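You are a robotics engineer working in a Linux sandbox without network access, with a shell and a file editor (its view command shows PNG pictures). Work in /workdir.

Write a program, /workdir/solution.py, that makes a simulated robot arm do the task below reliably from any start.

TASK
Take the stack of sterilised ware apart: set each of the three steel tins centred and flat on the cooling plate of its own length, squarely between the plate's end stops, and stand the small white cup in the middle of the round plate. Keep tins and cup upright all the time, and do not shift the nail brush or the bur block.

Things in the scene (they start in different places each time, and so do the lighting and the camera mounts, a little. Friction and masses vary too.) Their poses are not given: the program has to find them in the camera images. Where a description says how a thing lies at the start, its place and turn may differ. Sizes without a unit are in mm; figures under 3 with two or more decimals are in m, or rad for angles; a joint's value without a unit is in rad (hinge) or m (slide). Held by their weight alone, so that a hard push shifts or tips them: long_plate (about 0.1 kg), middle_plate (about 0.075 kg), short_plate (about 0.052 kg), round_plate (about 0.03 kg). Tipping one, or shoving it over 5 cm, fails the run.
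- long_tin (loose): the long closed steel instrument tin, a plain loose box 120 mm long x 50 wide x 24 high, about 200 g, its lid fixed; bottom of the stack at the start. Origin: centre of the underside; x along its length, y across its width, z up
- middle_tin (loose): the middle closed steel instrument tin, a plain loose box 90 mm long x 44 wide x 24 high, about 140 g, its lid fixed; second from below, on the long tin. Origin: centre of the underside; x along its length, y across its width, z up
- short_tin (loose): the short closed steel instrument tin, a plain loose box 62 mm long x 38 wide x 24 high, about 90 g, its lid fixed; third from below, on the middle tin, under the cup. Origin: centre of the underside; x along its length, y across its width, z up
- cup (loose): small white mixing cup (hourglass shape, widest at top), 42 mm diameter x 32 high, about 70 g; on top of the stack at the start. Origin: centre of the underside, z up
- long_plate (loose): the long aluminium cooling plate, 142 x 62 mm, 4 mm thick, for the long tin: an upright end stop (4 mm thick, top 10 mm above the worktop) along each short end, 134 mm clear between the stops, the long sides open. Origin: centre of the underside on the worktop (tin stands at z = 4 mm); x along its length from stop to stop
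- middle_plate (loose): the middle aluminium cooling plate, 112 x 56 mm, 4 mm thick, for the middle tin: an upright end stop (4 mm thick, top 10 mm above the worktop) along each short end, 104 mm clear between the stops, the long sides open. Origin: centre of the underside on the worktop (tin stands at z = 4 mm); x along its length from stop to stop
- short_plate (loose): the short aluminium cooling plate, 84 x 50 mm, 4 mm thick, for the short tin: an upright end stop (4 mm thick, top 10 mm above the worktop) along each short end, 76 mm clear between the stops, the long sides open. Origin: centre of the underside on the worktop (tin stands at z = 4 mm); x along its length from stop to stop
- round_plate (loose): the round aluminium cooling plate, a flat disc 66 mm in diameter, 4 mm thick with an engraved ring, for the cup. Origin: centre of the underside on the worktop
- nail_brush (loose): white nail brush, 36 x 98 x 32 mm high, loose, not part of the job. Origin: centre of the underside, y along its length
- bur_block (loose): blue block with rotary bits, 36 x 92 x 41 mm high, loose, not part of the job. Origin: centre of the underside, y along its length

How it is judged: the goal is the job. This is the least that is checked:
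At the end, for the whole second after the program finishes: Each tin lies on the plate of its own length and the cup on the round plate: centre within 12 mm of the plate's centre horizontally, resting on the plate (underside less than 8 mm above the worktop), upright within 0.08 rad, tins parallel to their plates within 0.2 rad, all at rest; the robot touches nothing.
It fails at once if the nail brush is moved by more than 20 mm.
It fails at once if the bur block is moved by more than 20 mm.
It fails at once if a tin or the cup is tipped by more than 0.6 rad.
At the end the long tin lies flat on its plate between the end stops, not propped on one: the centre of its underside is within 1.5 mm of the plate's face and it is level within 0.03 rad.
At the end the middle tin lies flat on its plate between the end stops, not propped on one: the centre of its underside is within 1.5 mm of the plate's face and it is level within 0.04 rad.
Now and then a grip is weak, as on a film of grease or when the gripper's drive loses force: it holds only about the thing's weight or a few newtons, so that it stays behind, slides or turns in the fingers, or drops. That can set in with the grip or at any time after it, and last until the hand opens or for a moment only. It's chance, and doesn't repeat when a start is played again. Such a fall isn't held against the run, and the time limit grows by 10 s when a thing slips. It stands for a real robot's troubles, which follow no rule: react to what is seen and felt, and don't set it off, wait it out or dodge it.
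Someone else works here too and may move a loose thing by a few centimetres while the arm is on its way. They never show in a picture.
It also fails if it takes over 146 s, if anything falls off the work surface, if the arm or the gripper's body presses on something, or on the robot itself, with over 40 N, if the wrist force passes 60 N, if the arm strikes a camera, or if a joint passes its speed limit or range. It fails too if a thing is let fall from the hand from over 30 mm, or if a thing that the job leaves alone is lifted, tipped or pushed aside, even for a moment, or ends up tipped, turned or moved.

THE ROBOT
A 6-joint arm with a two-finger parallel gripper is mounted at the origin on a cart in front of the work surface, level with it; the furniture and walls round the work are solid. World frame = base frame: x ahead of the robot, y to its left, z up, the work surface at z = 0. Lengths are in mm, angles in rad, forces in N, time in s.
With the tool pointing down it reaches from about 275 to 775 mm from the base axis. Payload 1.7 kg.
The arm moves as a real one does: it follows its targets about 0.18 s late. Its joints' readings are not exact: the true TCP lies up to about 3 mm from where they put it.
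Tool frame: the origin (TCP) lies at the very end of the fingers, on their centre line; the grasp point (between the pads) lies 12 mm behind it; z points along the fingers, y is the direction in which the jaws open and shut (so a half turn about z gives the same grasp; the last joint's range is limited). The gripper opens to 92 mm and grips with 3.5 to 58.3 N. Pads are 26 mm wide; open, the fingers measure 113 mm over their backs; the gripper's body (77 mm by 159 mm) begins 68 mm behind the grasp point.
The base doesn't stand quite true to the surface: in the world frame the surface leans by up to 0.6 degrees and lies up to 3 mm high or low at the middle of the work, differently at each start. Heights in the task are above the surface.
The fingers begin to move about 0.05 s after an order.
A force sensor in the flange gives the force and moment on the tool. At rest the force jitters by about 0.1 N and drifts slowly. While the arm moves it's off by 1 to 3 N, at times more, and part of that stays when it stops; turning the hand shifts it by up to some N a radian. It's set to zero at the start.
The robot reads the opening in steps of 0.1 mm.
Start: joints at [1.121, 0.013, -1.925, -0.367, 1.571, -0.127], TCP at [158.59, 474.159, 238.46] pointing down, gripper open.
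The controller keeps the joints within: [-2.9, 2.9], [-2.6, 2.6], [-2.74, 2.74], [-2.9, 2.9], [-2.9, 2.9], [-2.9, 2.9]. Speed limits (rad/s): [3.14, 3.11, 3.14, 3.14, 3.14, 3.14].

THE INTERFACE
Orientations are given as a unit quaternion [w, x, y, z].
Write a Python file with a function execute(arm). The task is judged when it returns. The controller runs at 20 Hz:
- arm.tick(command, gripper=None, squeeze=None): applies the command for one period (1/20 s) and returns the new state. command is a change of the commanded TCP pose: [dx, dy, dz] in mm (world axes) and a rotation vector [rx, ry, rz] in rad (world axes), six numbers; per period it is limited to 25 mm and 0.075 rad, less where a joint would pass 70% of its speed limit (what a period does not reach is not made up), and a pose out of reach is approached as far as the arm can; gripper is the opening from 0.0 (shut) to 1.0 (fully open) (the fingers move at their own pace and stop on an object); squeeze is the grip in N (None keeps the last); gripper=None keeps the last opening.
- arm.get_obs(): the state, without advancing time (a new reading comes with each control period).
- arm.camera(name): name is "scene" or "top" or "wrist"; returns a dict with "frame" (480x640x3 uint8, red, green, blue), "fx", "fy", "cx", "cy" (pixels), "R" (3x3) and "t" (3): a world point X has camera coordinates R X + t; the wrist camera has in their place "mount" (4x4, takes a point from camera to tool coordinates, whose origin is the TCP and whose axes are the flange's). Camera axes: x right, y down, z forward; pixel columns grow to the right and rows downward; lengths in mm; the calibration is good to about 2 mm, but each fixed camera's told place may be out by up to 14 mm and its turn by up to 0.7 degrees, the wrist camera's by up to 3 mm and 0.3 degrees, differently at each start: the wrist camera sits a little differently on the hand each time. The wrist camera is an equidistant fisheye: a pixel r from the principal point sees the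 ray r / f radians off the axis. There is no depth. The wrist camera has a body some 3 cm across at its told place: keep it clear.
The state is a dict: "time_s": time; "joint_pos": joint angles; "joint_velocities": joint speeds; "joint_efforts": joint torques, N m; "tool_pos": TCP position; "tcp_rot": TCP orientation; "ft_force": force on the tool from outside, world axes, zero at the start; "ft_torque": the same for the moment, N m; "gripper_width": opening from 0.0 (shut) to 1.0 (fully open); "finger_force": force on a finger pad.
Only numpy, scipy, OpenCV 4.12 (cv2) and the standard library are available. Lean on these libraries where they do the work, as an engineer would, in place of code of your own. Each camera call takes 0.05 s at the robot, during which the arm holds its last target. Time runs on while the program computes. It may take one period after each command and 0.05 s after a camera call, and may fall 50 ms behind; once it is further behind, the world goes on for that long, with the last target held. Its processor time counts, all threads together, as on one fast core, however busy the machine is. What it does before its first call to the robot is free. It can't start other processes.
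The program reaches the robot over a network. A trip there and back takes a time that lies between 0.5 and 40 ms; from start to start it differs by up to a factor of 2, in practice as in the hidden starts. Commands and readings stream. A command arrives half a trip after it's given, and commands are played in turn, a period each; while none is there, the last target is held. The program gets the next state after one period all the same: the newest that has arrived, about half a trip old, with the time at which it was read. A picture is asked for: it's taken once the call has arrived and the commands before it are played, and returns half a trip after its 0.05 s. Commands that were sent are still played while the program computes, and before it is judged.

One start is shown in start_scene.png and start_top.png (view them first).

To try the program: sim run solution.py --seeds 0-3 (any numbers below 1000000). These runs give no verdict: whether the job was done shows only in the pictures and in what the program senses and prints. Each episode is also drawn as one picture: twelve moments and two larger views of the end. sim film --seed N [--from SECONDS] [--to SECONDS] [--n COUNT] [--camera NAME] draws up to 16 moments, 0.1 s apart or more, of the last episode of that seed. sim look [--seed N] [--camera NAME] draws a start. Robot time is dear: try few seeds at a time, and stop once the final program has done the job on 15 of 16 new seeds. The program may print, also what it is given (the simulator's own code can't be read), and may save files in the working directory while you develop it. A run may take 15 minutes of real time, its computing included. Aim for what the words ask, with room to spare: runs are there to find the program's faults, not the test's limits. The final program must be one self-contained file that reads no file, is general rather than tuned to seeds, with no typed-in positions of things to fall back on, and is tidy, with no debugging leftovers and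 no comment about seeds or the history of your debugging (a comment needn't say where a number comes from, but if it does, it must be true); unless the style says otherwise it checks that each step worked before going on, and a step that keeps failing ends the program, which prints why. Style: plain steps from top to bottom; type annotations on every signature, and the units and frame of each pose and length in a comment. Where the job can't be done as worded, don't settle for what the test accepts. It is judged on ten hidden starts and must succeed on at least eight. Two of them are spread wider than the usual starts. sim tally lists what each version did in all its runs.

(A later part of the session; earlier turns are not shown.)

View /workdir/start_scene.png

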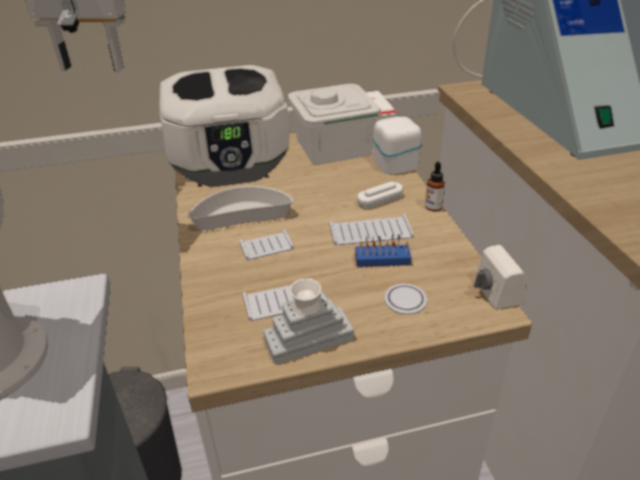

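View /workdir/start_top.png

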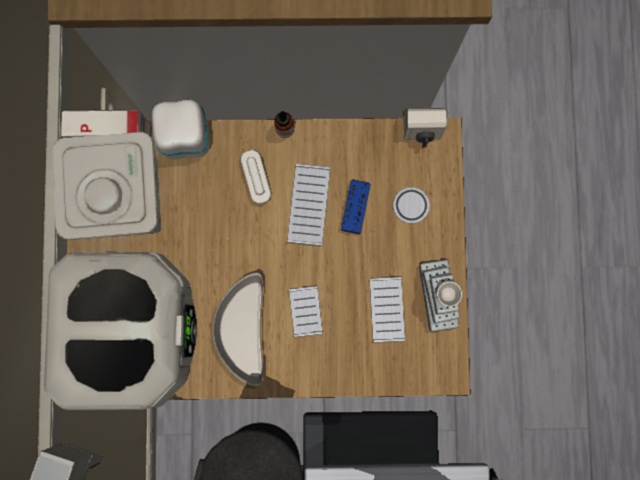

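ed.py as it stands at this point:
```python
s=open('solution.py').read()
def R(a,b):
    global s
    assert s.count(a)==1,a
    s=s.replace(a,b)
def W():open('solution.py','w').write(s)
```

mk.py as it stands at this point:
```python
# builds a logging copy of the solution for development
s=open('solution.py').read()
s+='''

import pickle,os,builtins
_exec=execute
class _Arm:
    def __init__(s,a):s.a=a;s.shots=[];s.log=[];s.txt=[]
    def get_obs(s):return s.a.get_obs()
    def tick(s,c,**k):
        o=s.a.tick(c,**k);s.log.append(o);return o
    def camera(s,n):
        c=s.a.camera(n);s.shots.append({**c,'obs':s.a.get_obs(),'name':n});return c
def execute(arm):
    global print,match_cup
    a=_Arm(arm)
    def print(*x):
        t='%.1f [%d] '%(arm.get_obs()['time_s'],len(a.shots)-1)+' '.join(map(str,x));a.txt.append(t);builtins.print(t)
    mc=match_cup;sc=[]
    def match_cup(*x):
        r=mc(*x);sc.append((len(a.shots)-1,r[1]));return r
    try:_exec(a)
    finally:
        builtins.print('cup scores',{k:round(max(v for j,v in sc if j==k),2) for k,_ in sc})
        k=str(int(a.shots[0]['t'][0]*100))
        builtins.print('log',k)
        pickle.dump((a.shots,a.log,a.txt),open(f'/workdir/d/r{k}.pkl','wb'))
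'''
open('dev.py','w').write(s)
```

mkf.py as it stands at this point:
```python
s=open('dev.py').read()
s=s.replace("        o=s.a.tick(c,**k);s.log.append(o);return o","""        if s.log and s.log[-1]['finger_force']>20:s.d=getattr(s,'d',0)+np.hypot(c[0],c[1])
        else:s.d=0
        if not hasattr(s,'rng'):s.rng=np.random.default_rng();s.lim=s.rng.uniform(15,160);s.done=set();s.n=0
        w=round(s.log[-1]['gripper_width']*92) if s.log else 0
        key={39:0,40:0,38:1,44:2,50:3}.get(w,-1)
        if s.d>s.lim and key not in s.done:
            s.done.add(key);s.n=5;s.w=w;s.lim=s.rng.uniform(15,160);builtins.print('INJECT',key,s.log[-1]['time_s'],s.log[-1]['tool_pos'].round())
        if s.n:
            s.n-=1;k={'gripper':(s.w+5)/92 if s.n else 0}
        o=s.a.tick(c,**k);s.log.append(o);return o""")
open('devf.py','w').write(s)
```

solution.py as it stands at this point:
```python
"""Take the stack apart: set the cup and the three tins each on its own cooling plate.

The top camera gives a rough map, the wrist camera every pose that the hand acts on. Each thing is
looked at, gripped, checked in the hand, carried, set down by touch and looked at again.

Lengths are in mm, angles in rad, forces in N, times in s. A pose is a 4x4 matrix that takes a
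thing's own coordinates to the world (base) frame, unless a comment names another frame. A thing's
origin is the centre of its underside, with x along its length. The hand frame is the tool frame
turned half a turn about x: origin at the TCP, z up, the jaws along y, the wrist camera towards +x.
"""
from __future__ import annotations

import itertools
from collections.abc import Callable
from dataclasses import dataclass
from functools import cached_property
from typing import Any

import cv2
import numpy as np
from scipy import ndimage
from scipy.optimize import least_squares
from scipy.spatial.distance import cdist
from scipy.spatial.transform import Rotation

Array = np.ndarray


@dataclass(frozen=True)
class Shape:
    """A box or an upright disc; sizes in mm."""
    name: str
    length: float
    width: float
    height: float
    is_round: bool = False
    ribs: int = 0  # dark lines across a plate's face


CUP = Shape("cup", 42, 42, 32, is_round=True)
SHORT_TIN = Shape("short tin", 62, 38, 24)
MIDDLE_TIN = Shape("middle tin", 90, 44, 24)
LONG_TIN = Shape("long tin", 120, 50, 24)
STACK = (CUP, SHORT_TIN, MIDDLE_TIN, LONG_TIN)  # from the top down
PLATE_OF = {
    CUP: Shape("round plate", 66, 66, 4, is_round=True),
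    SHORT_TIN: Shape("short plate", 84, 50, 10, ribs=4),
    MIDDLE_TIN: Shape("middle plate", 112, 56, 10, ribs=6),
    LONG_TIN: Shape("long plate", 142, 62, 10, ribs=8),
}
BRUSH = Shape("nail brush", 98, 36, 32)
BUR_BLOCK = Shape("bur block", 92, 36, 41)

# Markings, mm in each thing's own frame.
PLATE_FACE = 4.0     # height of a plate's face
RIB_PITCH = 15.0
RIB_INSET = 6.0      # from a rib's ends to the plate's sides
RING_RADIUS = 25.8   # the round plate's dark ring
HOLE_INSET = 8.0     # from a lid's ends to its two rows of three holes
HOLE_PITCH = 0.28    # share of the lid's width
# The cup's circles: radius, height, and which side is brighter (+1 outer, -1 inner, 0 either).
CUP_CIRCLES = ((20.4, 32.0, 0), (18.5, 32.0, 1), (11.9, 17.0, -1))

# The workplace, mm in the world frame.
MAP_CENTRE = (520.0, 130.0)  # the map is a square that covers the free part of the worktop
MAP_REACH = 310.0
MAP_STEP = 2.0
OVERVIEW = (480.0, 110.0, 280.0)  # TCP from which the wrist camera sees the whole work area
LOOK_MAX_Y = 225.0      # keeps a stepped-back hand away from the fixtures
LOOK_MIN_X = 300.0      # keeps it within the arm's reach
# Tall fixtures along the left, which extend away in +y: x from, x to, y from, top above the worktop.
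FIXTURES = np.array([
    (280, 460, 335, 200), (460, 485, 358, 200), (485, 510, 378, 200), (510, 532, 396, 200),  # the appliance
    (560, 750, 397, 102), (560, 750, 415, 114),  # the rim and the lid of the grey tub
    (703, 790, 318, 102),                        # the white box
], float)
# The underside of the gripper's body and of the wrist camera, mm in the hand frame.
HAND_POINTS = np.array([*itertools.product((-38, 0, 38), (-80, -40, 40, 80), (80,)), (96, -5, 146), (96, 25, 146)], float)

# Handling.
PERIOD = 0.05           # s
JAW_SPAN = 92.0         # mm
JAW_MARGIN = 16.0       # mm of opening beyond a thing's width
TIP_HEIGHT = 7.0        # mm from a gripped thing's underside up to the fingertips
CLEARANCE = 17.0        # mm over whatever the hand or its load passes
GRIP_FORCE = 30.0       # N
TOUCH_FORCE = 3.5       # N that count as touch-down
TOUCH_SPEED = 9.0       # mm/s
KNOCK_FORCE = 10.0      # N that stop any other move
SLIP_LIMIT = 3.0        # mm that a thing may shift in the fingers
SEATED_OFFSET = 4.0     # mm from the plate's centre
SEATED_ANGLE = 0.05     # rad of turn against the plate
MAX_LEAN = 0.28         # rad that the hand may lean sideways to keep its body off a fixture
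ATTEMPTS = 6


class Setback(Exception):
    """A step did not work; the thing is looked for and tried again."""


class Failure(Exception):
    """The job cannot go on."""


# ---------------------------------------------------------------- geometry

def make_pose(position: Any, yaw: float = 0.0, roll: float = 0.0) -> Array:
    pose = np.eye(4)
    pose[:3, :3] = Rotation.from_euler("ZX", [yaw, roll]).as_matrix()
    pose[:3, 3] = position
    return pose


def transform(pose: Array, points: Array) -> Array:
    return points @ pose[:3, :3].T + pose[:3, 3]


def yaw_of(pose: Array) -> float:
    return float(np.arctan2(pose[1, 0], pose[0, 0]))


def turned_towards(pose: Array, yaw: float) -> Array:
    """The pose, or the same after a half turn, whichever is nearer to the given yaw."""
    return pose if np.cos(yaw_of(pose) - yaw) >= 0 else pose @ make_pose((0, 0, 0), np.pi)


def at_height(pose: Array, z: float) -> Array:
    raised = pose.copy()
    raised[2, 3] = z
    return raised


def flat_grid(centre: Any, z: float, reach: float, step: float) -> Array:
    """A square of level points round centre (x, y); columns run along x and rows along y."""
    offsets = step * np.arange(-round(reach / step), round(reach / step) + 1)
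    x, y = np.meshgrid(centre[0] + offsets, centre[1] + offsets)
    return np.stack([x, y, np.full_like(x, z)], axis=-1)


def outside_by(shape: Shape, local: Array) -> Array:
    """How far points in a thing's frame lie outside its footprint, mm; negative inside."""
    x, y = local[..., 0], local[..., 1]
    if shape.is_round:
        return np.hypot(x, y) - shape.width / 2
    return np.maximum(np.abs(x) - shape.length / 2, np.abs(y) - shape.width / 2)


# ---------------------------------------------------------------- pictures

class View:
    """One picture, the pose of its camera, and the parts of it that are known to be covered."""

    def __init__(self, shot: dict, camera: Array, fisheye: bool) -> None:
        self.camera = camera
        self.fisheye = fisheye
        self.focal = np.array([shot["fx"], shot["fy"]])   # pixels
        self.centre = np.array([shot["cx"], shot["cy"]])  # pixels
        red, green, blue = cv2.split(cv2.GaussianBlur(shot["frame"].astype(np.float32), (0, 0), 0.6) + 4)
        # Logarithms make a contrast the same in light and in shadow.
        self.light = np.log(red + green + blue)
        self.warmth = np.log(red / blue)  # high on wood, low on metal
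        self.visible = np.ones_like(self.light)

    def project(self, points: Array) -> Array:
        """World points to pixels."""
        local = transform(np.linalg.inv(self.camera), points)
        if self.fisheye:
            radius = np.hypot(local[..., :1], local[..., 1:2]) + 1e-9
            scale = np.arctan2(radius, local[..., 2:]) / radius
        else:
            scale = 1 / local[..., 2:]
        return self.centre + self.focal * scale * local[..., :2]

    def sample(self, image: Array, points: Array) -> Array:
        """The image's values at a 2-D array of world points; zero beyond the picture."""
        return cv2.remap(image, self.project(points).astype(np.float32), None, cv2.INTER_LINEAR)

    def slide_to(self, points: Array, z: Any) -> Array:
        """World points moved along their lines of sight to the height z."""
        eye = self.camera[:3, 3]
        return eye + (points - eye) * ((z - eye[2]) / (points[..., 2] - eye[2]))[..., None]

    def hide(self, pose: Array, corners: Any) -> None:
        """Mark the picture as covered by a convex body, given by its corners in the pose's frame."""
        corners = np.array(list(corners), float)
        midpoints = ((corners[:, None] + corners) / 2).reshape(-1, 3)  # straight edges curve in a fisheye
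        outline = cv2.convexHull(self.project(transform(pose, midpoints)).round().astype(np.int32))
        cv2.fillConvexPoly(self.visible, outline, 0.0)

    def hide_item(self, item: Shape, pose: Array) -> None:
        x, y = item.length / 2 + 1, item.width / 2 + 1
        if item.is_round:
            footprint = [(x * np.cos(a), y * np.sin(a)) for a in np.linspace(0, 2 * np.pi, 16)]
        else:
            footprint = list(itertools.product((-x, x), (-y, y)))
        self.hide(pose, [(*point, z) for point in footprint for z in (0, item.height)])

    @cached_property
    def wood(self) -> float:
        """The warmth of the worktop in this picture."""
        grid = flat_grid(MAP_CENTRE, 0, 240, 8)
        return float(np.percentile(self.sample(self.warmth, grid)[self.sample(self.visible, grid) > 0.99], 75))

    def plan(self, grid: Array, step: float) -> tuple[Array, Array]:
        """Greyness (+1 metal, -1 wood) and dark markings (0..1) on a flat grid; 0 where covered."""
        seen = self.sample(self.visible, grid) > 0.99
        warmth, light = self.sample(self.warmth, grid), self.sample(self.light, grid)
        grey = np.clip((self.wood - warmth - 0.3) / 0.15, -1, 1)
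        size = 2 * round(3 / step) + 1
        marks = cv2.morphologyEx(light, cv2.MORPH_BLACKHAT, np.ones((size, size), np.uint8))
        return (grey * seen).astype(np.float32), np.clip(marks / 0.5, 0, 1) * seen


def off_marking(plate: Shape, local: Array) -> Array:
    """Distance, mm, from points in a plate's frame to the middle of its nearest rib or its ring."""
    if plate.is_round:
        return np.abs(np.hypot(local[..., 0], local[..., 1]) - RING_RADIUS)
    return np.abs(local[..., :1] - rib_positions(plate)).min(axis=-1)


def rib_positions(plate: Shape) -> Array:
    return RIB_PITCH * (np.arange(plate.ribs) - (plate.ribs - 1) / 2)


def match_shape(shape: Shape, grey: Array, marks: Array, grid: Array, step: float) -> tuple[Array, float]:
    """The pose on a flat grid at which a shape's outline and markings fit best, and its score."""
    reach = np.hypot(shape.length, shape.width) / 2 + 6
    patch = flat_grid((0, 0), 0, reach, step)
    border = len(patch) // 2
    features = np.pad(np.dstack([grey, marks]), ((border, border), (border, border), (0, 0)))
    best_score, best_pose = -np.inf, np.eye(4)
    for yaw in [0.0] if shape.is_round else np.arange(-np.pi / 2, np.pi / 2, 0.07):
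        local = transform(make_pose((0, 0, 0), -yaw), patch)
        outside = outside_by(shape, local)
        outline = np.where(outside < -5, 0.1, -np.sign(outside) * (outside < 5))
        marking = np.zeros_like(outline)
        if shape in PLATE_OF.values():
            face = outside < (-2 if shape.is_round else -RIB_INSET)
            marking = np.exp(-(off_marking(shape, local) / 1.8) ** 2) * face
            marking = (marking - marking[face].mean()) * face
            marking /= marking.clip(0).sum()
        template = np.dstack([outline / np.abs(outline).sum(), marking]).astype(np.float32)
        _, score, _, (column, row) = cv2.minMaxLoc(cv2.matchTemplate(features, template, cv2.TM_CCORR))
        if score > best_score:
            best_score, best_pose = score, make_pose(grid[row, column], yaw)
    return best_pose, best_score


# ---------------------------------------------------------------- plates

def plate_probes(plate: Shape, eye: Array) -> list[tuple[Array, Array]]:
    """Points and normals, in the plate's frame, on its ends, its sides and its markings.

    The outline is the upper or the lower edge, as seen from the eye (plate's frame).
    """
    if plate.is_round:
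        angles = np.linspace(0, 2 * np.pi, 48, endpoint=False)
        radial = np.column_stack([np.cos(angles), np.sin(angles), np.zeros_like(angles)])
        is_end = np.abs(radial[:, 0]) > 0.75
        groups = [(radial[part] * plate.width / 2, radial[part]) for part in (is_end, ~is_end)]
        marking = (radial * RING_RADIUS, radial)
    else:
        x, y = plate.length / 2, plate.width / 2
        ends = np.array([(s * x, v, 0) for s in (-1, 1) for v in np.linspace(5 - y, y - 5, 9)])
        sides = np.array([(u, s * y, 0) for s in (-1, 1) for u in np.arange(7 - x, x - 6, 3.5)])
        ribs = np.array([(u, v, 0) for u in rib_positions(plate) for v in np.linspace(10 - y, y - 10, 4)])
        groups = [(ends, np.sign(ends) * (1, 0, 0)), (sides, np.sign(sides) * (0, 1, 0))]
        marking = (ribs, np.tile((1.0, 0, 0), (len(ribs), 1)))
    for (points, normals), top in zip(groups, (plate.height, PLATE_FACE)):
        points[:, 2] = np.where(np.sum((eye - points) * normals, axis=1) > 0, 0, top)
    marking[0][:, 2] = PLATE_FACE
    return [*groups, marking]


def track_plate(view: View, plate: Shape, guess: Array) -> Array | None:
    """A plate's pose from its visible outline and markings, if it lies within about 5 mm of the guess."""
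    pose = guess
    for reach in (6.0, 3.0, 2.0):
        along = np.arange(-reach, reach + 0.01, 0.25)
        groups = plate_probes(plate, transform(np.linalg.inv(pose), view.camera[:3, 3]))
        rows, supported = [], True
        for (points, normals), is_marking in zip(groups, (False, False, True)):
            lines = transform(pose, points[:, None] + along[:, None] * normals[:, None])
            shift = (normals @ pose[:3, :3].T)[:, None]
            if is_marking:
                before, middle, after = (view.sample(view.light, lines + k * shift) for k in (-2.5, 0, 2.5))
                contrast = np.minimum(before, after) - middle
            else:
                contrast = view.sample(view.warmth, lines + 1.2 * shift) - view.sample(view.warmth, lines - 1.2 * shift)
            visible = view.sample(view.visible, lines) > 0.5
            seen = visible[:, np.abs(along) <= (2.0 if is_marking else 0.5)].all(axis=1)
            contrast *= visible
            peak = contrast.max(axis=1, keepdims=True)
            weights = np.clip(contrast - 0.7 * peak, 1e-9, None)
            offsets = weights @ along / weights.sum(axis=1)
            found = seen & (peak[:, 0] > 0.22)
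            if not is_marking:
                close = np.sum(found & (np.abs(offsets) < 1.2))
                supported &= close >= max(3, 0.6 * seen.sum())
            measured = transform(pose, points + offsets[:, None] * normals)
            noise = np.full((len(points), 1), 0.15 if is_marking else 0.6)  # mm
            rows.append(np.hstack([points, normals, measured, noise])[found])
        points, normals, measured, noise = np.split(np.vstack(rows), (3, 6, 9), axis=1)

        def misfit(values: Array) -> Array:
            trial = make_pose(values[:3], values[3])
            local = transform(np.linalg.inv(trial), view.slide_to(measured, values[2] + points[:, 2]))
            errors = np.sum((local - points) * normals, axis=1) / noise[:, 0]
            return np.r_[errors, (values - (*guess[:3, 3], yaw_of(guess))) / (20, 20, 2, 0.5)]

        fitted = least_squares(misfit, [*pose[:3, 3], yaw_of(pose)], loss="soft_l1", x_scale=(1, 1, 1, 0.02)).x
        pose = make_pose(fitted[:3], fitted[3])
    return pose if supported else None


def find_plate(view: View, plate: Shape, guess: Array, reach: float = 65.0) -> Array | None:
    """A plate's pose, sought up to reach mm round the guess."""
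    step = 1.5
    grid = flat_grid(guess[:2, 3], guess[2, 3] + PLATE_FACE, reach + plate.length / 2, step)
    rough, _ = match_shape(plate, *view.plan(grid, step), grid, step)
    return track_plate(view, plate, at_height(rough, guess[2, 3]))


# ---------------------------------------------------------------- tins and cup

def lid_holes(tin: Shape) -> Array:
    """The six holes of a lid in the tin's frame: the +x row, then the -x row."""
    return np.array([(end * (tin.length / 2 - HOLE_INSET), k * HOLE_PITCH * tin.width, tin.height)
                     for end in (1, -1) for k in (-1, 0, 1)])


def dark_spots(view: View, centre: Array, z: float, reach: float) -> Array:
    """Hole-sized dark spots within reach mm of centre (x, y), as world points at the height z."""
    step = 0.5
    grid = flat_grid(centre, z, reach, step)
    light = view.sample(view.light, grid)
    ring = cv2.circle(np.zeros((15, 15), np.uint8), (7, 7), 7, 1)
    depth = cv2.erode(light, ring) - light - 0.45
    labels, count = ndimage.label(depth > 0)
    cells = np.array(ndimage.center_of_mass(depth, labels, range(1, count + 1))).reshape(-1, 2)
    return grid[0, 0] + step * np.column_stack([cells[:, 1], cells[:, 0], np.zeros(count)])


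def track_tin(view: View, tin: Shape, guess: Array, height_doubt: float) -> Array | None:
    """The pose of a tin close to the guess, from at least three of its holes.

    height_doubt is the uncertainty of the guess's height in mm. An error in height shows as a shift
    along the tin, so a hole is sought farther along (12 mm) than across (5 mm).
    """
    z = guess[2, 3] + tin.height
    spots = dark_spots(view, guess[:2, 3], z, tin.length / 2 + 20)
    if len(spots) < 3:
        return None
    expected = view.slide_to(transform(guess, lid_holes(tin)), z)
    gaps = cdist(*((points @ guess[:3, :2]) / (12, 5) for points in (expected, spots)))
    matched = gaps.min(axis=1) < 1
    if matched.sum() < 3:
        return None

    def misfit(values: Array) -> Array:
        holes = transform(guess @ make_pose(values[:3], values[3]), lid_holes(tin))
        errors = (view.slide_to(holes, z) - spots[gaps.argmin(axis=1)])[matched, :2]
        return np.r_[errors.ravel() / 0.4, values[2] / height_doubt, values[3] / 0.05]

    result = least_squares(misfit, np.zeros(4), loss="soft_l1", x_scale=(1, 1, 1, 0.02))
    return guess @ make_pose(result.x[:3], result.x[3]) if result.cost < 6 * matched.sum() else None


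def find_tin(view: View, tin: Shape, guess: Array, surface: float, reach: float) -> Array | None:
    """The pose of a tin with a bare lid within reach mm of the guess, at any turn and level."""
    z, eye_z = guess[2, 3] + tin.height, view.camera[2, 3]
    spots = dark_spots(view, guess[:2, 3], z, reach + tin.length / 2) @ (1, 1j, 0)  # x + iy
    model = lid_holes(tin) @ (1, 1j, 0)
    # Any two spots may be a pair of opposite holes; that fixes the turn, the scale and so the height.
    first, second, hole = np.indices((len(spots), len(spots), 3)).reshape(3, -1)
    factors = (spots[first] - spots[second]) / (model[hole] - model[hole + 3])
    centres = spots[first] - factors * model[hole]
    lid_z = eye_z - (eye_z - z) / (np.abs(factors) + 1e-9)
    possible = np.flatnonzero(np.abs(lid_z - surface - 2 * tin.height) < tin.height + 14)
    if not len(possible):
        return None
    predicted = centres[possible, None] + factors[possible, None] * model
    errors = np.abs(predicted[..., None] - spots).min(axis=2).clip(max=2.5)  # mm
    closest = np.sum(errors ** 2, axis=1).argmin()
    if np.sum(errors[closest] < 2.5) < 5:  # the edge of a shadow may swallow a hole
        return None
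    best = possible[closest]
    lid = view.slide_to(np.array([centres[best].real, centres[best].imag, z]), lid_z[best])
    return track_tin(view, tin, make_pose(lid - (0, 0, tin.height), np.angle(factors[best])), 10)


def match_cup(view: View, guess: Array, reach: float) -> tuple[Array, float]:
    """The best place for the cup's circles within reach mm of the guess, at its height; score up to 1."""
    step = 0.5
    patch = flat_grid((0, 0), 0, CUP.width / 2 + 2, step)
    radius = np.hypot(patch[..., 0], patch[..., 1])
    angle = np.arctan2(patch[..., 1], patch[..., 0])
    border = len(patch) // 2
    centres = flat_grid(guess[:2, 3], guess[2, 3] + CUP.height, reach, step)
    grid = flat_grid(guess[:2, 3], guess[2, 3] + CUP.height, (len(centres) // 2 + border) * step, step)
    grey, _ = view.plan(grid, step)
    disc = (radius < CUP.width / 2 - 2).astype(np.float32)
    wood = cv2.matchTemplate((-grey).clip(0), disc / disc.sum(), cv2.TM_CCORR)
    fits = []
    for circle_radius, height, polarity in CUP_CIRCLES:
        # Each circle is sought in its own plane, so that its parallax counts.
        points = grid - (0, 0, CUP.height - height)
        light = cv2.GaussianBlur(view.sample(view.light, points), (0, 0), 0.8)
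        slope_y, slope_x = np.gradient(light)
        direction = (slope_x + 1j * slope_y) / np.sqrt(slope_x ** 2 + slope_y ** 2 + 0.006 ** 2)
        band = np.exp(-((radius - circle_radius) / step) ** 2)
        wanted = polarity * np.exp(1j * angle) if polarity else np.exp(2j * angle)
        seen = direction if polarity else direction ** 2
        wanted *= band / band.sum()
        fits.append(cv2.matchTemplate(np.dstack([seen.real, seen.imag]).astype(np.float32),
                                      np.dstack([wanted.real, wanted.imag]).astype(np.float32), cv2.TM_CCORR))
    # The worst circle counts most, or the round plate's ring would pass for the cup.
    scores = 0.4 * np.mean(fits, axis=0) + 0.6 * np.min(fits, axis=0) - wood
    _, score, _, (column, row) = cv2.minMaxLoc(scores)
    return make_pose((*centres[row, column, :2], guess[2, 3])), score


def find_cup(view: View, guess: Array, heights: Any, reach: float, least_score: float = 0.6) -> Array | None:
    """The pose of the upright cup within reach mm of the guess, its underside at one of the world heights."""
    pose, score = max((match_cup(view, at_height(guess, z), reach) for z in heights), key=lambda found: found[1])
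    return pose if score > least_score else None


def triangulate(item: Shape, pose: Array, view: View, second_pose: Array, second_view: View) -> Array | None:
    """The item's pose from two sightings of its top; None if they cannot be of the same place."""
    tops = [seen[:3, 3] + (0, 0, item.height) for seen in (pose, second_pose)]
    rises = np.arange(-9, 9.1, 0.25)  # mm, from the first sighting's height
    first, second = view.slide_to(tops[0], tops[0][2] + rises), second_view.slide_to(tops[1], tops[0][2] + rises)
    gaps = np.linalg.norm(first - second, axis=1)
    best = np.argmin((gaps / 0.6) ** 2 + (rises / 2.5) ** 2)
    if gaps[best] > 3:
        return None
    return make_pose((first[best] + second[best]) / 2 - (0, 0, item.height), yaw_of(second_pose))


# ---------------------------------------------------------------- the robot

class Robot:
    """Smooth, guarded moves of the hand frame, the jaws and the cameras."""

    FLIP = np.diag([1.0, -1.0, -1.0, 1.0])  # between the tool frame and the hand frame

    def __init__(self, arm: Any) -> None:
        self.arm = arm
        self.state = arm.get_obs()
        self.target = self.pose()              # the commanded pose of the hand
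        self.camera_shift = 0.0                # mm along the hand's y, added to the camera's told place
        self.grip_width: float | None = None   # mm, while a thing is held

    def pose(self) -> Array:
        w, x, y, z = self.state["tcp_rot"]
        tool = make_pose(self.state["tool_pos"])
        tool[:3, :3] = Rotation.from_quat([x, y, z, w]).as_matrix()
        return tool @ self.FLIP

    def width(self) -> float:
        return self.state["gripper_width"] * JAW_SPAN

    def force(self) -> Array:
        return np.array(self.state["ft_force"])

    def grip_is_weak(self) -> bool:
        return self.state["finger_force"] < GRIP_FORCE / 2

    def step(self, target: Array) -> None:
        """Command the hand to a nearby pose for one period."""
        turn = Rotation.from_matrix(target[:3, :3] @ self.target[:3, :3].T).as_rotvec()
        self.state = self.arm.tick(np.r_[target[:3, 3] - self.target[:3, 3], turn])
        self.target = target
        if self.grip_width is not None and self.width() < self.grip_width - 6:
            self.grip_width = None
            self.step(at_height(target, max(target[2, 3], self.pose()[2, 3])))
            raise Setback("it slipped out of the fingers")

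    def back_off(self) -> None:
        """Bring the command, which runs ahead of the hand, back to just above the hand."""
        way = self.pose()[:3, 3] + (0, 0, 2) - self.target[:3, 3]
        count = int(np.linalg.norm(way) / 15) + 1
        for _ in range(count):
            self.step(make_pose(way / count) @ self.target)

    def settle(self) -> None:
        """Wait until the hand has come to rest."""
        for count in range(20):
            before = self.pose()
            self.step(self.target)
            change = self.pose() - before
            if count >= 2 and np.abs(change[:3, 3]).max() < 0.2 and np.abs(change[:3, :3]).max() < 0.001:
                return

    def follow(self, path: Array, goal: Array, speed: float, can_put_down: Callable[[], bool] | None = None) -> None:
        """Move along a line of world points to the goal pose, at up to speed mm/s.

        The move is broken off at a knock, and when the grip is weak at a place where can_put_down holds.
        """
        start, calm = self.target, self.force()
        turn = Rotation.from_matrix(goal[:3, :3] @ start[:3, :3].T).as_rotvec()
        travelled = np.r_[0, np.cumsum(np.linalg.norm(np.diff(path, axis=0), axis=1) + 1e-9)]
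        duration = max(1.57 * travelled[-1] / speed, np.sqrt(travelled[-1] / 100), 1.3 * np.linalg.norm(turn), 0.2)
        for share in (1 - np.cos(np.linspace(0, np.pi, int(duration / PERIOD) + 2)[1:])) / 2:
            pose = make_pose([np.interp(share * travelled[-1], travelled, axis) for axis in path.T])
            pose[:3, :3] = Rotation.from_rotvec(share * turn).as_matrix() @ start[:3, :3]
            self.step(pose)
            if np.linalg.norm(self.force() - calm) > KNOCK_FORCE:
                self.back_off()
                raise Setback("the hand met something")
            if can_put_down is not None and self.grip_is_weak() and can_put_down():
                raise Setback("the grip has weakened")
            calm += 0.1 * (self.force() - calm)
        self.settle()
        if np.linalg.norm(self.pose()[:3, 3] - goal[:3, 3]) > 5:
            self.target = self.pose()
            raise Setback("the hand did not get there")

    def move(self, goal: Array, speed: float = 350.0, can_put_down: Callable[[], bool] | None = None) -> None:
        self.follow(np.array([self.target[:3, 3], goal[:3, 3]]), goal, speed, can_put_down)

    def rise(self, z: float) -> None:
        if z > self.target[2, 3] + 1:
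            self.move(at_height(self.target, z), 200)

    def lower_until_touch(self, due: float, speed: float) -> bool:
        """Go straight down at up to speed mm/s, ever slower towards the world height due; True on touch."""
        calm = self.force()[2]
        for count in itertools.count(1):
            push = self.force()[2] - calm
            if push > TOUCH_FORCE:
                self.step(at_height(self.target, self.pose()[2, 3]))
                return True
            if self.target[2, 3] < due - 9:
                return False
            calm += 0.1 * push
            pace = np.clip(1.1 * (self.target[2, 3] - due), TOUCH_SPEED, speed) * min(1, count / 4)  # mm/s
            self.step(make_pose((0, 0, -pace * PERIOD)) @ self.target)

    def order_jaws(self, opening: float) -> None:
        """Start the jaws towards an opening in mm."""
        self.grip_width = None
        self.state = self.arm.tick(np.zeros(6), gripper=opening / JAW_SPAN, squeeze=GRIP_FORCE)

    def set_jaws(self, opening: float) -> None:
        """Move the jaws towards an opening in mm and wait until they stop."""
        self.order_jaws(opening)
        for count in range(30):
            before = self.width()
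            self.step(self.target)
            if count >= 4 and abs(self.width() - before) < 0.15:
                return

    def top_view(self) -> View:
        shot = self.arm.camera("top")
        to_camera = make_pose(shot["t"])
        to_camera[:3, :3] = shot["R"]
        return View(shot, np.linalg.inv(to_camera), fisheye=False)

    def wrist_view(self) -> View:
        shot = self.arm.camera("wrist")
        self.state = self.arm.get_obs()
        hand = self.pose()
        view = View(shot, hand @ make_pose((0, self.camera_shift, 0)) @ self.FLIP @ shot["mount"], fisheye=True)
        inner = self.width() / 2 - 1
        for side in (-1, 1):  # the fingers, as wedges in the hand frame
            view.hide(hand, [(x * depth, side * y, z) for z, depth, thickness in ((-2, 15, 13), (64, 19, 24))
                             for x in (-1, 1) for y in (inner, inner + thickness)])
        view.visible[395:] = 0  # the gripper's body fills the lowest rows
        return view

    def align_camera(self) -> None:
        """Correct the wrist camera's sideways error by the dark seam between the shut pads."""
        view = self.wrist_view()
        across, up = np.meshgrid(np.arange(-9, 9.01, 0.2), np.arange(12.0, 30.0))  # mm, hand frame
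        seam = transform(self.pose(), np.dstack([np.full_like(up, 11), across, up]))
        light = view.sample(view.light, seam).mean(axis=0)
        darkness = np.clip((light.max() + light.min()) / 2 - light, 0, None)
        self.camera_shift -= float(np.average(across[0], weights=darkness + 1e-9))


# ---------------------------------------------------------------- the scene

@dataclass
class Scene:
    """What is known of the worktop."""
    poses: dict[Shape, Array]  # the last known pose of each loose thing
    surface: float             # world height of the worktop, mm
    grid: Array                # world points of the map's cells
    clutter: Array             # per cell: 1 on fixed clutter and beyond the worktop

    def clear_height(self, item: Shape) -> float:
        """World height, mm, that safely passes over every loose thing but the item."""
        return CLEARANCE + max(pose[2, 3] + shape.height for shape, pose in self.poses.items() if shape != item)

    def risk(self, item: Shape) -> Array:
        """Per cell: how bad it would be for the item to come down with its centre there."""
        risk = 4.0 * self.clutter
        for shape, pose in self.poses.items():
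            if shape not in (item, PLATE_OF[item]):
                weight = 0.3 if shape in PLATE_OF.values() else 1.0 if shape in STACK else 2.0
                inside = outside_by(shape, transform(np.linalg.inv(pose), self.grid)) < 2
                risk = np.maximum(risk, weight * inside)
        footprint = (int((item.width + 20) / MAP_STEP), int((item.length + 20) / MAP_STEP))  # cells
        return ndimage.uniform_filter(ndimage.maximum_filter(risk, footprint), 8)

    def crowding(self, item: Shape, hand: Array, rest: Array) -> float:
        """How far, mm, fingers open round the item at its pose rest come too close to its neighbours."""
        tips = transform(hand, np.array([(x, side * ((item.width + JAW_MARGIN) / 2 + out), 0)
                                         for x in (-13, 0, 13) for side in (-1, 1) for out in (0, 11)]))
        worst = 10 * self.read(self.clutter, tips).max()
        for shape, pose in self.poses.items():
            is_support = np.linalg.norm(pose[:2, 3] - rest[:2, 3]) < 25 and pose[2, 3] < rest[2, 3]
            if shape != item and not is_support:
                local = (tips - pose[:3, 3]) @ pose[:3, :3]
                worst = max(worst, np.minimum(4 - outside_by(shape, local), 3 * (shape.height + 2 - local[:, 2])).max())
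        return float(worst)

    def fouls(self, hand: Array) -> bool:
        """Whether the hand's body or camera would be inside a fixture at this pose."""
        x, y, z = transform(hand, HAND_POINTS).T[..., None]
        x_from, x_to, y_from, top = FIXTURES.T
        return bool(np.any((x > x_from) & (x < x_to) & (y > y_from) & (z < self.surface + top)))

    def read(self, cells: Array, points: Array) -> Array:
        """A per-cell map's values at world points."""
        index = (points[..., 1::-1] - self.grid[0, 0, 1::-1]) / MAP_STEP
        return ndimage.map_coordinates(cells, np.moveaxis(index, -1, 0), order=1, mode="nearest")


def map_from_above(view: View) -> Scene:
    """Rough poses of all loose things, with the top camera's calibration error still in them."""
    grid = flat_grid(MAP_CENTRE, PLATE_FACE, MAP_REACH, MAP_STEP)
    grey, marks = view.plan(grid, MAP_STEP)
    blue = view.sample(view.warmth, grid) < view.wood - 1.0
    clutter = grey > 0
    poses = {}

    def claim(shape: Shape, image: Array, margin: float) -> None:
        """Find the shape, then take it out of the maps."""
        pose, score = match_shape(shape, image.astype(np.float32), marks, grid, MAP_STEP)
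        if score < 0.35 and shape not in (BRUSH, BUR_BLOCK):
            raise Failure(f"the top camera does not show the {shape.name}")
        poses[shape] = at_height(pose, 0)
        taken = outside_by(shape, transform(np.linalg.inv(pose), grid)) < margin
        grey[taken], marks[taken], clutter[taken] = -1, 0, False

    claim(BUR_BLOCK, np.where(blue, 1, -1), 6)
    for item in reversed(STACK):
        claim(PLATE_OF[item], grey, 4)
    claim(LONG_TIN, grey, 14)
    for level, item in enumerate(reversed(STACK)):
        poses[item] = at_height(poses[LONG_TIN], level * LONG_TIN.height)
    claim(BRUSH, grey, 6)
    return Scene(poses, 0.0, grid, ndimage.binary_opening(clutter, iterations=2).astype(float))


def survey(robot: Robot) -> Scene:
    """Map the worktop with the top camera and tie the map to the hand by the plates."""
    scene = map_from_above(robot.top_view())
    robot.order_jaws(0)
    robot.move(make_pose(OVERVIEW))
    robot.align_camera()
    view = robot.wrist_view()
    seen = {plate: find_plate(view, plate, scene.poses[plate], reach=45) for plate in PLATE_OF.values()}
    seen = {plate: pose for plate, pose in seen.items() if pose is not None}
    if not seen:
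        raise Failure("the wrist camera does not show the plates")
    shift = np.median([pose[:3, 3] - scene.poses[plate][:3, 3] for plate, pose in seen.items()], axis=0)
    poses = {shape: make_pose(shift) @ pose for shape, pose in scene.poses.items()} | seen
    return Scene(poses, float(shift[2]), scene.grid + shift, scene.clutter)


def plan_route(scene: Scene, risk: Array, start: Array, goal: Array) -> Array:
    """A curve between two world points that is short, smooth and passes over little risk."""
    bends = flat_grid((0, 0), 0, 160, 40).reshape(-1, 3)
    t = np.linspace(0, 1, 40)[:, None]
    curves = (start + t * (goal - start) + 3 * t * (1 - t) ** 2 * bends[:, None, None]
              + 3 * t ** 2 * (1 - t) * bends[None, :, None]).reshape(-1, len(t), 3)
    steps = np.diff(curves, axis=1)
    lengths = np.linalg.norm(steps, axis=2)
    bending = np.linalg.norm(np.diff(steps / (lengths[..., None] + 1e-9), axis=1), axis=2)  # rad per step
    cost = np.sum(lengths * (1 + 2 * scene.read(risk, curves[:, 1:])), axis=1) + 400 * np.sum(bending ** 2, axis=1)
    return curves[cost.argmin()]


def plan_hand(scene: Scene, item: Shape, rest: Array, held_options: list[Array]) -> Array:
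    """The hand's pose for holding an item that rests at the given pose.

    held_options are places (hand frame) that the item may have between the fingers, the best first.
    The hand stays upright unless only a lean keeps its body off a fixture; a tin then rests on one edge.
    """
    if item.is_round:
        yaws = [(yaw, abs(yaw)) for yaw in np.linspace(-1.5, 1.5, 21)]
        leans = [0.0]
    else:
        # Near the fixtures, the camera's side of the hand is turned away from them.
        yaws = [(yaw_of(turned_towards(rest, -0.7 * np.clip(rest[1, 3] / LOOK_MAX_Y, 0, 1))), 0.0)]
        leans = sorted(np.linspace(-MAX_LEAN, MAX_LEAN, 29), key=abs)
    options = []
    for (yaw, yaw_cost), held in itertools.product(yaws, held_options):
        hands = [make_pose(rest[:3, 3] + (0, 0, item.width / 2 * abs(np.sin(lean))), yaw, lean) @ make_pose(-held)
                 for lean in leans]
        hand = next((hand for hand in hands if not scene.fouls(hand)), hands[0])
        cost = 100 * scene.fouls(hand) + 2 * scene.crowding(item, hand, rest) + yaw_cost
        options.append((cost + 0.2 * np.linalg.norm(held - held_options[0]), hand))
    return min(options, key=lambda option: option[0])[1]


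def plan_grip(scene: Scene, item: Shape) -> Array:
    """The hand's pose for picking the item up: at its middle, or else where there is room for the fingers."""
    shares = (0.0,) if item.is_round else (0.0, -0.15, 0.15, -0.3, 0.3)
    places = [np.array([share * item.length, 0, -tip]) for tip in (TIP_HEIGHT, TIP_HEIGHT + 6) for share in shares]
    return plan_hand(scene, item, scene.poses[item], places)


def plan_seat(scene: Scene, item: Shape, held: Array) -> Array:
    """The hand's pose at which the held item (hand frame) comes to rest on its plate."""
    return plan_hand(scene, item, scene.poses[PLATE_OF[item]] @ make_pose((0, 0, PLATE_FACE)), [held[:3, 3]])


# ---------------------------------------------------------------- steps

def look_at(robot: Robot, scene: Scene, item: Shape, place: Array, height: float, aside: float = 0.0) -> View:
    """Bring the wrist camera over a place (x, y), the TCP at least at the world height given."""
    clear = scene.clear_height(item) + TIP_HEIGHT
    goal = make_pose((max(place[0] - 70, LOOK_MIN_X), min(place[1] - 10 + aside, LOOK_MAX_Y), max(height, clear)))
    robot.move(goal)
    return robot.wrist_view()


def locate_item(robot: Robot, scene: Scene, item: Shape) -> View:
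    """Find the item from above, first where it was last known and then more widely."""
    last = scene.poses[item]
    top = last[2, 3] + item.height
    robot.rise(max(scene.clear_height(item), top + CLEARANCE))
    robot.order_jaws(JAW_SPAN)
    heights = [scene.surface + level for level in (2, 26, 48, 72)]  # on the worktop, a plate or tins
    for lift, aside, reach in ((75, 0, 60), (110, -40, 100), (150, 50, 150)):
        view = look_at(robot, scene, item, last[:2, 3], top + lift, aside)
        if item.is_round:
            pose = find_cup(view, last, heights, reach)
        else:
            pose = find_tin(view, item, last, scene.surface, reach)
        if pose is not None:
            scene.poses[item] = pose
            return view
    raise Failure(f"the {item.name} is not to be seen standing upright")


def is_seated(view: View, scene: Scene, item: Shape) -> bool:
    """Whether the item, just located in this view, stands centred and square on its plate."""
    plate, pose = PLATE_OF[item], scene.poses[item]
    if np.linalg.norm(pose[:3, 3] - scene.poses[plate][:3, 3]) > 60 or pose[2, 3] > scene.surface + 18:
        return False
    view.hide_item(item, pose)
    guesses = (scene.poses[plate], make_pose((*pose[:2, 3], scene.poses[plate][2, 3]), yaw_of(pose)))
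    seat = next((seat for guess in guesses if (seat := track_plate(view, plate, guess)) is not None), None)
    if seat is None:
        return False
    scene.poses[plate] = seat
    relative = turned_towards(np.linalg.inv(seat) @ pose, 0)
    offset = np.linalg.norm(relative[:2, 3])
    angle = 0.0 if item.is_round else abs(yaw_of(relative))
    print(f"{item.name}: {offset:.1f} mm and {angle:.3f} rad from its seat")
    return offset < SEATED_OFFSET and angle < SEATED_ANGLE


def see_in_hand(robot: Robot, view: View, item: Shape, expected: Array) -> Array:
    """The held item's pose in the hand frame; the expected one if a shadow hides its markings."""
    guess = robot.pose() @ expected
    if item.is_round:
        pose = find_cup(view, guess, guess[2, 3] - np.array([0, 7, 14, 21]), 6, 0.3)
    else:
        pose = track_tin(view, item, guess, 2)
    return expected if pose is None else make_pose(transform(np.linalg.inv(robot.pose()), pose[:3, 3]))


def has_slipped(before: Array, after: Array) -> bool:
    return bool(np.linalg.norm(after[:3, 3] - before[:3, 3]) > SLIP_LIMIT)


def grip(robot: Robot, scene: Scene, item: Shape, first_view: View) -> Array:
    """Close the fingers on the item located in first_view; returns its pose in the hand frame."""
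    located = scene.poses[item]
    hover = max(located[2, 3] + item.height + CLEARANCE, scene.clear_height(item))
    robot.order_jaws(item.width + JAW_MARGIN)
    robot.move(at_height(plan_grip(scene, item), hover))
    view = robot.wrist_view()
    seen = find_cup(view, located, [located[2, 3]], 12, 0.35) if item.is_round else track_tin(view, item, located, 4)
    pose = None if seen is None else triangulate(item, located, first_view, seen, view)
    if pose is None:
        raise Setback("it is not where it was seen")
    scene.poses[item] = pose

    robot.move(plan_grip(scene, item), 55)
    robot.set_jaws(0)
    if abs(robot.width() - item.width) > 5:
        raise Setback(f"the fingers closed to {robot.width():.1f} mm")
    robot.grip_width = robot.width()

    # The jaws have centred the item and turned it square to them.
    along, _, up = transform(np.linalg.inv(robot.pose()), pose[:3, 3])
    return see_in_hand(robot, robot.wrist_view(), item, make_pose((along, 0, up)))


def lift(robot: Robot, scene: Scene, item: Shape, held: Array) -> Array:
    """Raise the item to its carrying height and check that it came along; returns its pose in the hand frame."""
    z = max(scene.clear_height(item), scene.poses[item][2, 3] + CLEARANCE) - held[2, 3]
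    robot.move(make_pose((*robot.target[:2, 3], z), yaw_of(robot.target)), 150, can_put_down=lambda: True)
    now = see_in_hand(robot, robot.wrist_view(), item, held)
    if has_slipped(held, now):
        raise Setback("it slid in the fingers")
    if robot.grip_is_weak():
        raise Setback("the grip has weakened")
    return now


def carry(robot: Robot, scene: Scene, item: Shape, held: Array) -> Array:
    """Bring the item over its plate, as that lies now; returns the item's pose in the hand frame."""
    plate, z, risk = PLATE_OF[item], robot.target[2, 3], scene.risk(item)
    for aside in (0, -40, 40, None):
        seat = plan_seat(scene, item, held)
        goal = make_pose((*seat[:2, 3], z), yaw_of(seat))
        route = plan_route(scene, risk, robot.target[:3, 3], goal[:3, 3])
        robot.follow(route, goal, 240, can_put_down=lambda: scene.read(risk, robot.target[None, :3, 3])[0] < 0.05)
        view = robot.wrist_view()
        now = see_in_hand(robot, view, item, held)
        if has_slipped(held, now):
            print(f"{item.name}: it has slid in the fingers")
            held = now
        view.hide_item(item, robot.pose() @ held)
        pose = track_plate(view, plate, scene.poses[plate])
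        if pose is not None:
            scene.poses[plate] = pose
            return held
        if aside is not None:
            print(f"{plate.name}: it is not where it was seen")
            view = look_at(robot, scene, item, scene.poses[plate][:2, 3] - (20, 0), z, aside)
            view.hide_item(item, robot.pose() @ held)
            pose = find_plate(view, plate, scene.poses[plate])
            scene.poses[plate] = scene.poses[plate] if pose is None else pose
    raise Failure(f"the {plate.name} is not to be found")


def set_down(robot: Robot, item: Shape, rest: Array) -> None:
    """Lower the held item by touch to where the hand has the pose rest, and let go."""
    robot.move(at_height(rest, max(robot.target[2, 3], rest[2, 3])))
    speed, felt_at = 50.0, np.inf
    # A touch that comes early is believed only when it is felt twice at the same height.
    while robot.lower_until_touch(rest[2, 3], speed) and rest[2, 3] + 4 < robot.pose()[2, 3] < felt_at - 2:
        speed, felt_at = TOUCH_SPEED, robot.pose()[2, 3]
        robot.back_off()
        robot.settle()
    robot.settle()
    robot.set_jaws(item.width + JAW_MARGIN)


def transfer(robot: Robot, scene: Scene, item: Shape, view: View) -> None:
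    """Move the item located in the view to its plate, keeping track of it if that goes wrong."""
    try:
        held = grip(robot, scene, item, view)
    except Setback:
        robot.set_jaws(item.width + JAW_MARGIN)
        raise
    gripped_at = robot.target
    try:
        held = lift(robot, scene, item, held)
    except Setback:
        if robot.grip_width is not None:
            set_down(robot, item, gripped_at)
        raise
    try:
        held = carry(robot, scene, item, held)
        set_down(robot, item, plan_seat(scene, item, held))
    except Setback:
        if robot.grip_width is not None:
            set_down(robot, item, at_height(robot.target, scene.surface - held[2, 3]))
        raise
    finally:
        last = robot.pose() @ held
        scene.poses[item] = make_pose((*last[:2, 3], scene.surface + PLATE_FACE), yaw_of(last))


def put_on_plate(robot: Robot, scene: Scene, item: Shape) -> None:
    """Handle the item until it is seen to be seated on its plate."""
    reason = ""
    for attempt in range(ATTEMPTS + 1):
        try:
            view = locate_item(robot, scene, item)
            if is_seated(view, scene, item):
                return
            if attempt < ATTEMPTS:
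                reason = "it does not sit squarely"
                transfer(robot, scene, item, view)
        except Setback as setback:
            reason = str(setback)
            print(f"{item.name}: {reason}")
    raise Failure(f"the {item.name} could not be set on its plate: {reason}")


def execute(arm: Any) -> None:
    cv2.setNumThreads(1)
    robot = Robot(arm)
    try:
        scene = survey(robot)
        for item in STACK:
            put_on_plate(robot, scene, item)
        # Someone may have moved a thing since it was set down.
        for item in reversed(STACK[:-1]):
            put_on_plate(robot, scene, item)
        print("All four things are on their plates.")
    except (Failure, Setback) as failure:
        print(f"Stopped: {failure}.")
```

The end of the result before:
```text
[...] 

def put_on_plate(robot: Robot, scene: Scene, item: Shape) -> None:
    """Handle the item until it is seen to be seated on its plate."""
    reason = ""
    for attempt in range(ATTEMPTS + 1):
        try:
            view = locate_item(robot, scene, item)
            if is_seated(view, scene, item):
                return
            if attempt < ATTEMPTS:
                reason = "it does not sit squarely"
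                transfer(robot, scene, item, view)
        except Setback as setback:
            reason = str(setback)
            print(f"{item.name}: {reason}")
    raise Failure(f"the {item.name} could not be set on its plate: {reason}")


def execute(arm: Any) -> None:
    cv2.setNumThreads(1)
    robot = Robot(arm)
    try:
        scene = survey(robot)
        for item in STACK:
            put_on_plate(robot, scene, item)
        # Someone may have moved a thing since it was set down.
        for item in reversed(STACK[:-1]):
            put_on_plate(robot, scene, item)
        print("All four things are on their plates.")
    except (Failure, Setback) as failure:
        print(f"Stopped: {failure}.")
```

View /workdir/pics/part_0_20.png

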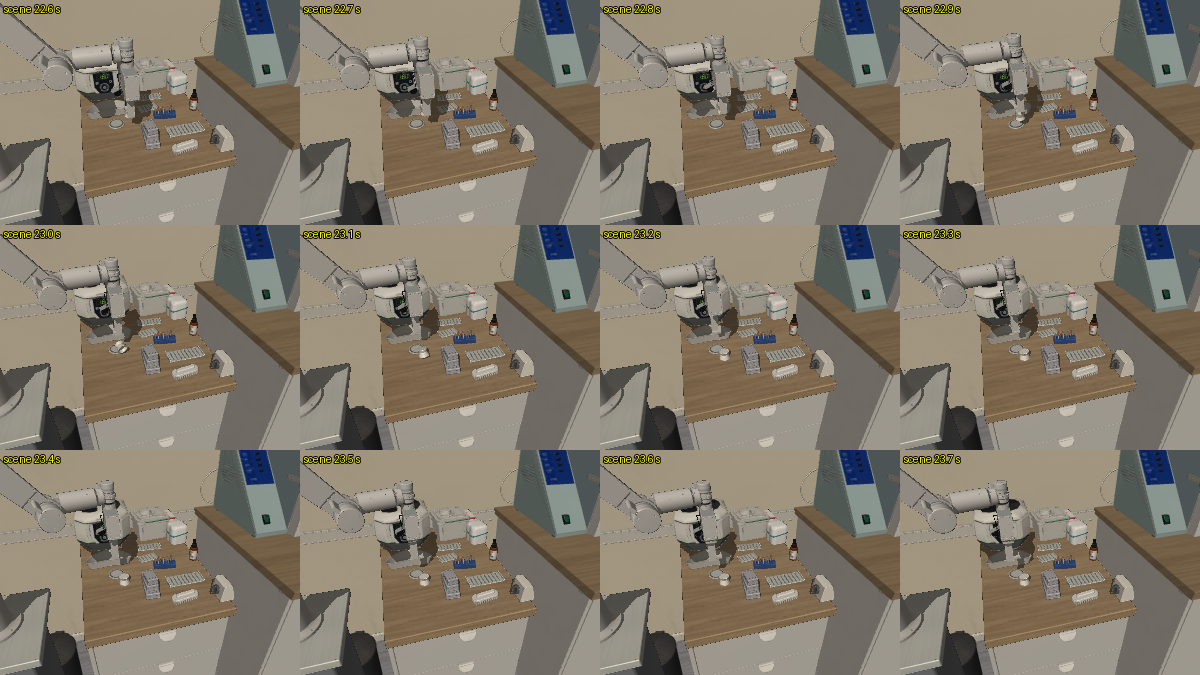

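```bash
cd /workdir; python3 - <<'E'
from ed import *
R("if shape not in (item, PLATE_OF[item]):","if shape != item:")
R("np.array([0, 7, 14, 21]), 6, 0.3)","np.array([0, 7, 14, 21]), 2.5, 0.3)")
R("        worst = 10 * self.read(self.clutter, tips).max()\n","        worst = 0.0\n")
W()
s=open('mkf.py').read()
s=s.replace("s.n=5;s.w=w;","s.n=5;s.w=w;s.soft=key==0 or s.rng.random()<.35;").replace("'INJECT',key,","'INJECT',key,s.soft,").replace("k={'gripper':(s.w+5)/92 if s.n else 0}","k={'squeeze':3.5} if s.soft else {'gripper':(s.w+5)/92 if s.n else 0}").replace("{39:0,40:0,38:1,44:2,50:3}.get(w,-1)","{39:0,40:0,38:1,44:2,50:3}.get(w,min(s.done,default=0))")
open('mkf.py','w').write(s)
E
python3 mk.py; python3 mkf.py; sim run devf.py --seeds 22-25 | grep -v drawn
```

```text
seed 22: ran (91.07 s, 4.47 s of it while the program computed)
  peaks (forces smoothed over 0.04 s; joint_speed as a share of its limit): {'wrist_N': 8.78, 'joint_speed': 0.45}
  printed:
    INJECT 0 True 12.45 [490.  54.  97.]
    21.1 [8] cup: 0.6 mm and 0.000 rad from its seat
    34.9 [14] short tin: 1.5 mm and 0.002 rad from its seat
    INJECT 2 True 42.1583 [472. -24.  68.]
    43.3 [19] middle tin: it has slid in the fingers
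    49.7 [20] middle tin: 1.2 mm and 0.007 rad from its seat
    INJECT 3 False 56.8083 [524.  72.  69.]
    57.2 [24] long tin: it slipped out of the fingers
    71.8 [30] long tin: 4.1 mm and 0.015 rad from its seat
    83.5 [35] long tin: 1.1 mm and 0.004 rad from its seat
    85.4 [36] middle tin: 1.2 mm and 0.006 rad from its seat
    87.5 [37] short tin: 1.5 mm and 0.000 rad from its seat
    89.7 [38] cup: 1.0 mm and 0.000 rad from its seat
    89.7 [38] All four things are on their plates.
    cup scores {3: 0.79, 4: 0.81, 5: 0.61, 6: 0.63, 7: 0.63, 8: 0.94, 38: 0.94}
    log 12609
seed 23: ran (61.15 s, 4.59 s of it while the program computed)
  peaks (forces smoothed over 0.04 s; joint_speed as a share of its limit): {'wrist_N': 7.75, 'joint_speed': 0.37}; upsets: ['round_plate was moved 27 mm at 8.4 s']
  printed:
    INJECT 0 True 12.425 [584.   6. 108.]
    17.2 [6] cup: the grip has weakened
    26.8 [9] cup: the grip has weakened
    36.8 [14] round plate: it is not where it was seen
    48.4 [17] cup: 1.2 mm and 0.000 rad from its seat
    INJECT 1 False 55.4083 [571.  99.  83.]
    55.8 [21] short tin: it slipped out of the fingers
    59.9 [24] Stopped: the short tin is not to be seen standing upright.
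    cup scores {3: 0.78, 4: 0.84, 5: 0.56, 6: 0.54, 7: 0.77, 8: 0.78, 9: 0.57, 10: 0.76, 11: 0.79, 12: 0.56, 13: 0.54, 14: 0.55, 16: 0.55, 17: 0.79}
    log 9431
seed 24: ran (49.53 s, 4.39 s of it while the program computed)
  peaks (forces smoothed over 0.04 s; joint_speed as a share of its limit): {'wrist_N': 8.62, 'joint_speed': 0.25}; upsets: ['round_plate was moved 35 mm at 6.7 s']
  printed:
    INJECT 0 True 12.4583 [633. 147.  98.]
    13.8 [7] round plate: it is not where it was seen
    20.1 [8] cup: the grip has weakened
    23.1 [9] cup: 55.7 mm and 0.000 rad from its seat
    37.5 [14] cup: 1.2 mm and 0.000 rad from its seat
    INJECT 1 False 43.8583 [641. 111.  74.]
    44.3 [18] short tin: it slipped out of the fingers
    48.2 [21] Stopped: the short tin is not to be seen standing upright.
    cup scores {3: 0.83, 4: 0.83, 5: 0.68, 6: 0.68, 7: 0.73, 9: 0.95, 10: 0.93, 11: 0.67, 12: 0.7, 13: 0.67, 14: 0.92}
    log 15608
seed 25: ran (70.63 s, 4.63 s of it while the program computed)
  peaks (forces smoothed over 0.04 s; joint_speed as a share of its limit): {'wrist_N': 7.78, 'joint_speed': 0.27}
  printed:
    13.3 [5] cup: the grip has weakened
    INJECT 0 True 20.8083 [475. 176. 102.]
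    26.0 [9] cup: the grip has weakened
    44.3 [15] cup: 2.7 mm and 0.000 rad from its seat
    INJECT 1 True 50.2 [460. 167.  78.]
    58.1 [21] short tin: 1.1 mm and 0.001 rad from its seat
    INJECT 2 False 64.7083 [445. 149.  68.]
    65.1 [25] middle tin: it slipped out of the fingers
    69.3 [28] Stopped: the middle tin is not to be seen standing upright.
    cup scores {3: 0.85, 4: 0.75, 5: 0.45, 6: 0.85, 7: 0.76, 8: 0.44, 9: 0.43, 10: 0.87, 11: 0.77, 12: 0.43, 13: 0.46, 14: 0.49, 15: 0.88}
    log 10031
4 run
```

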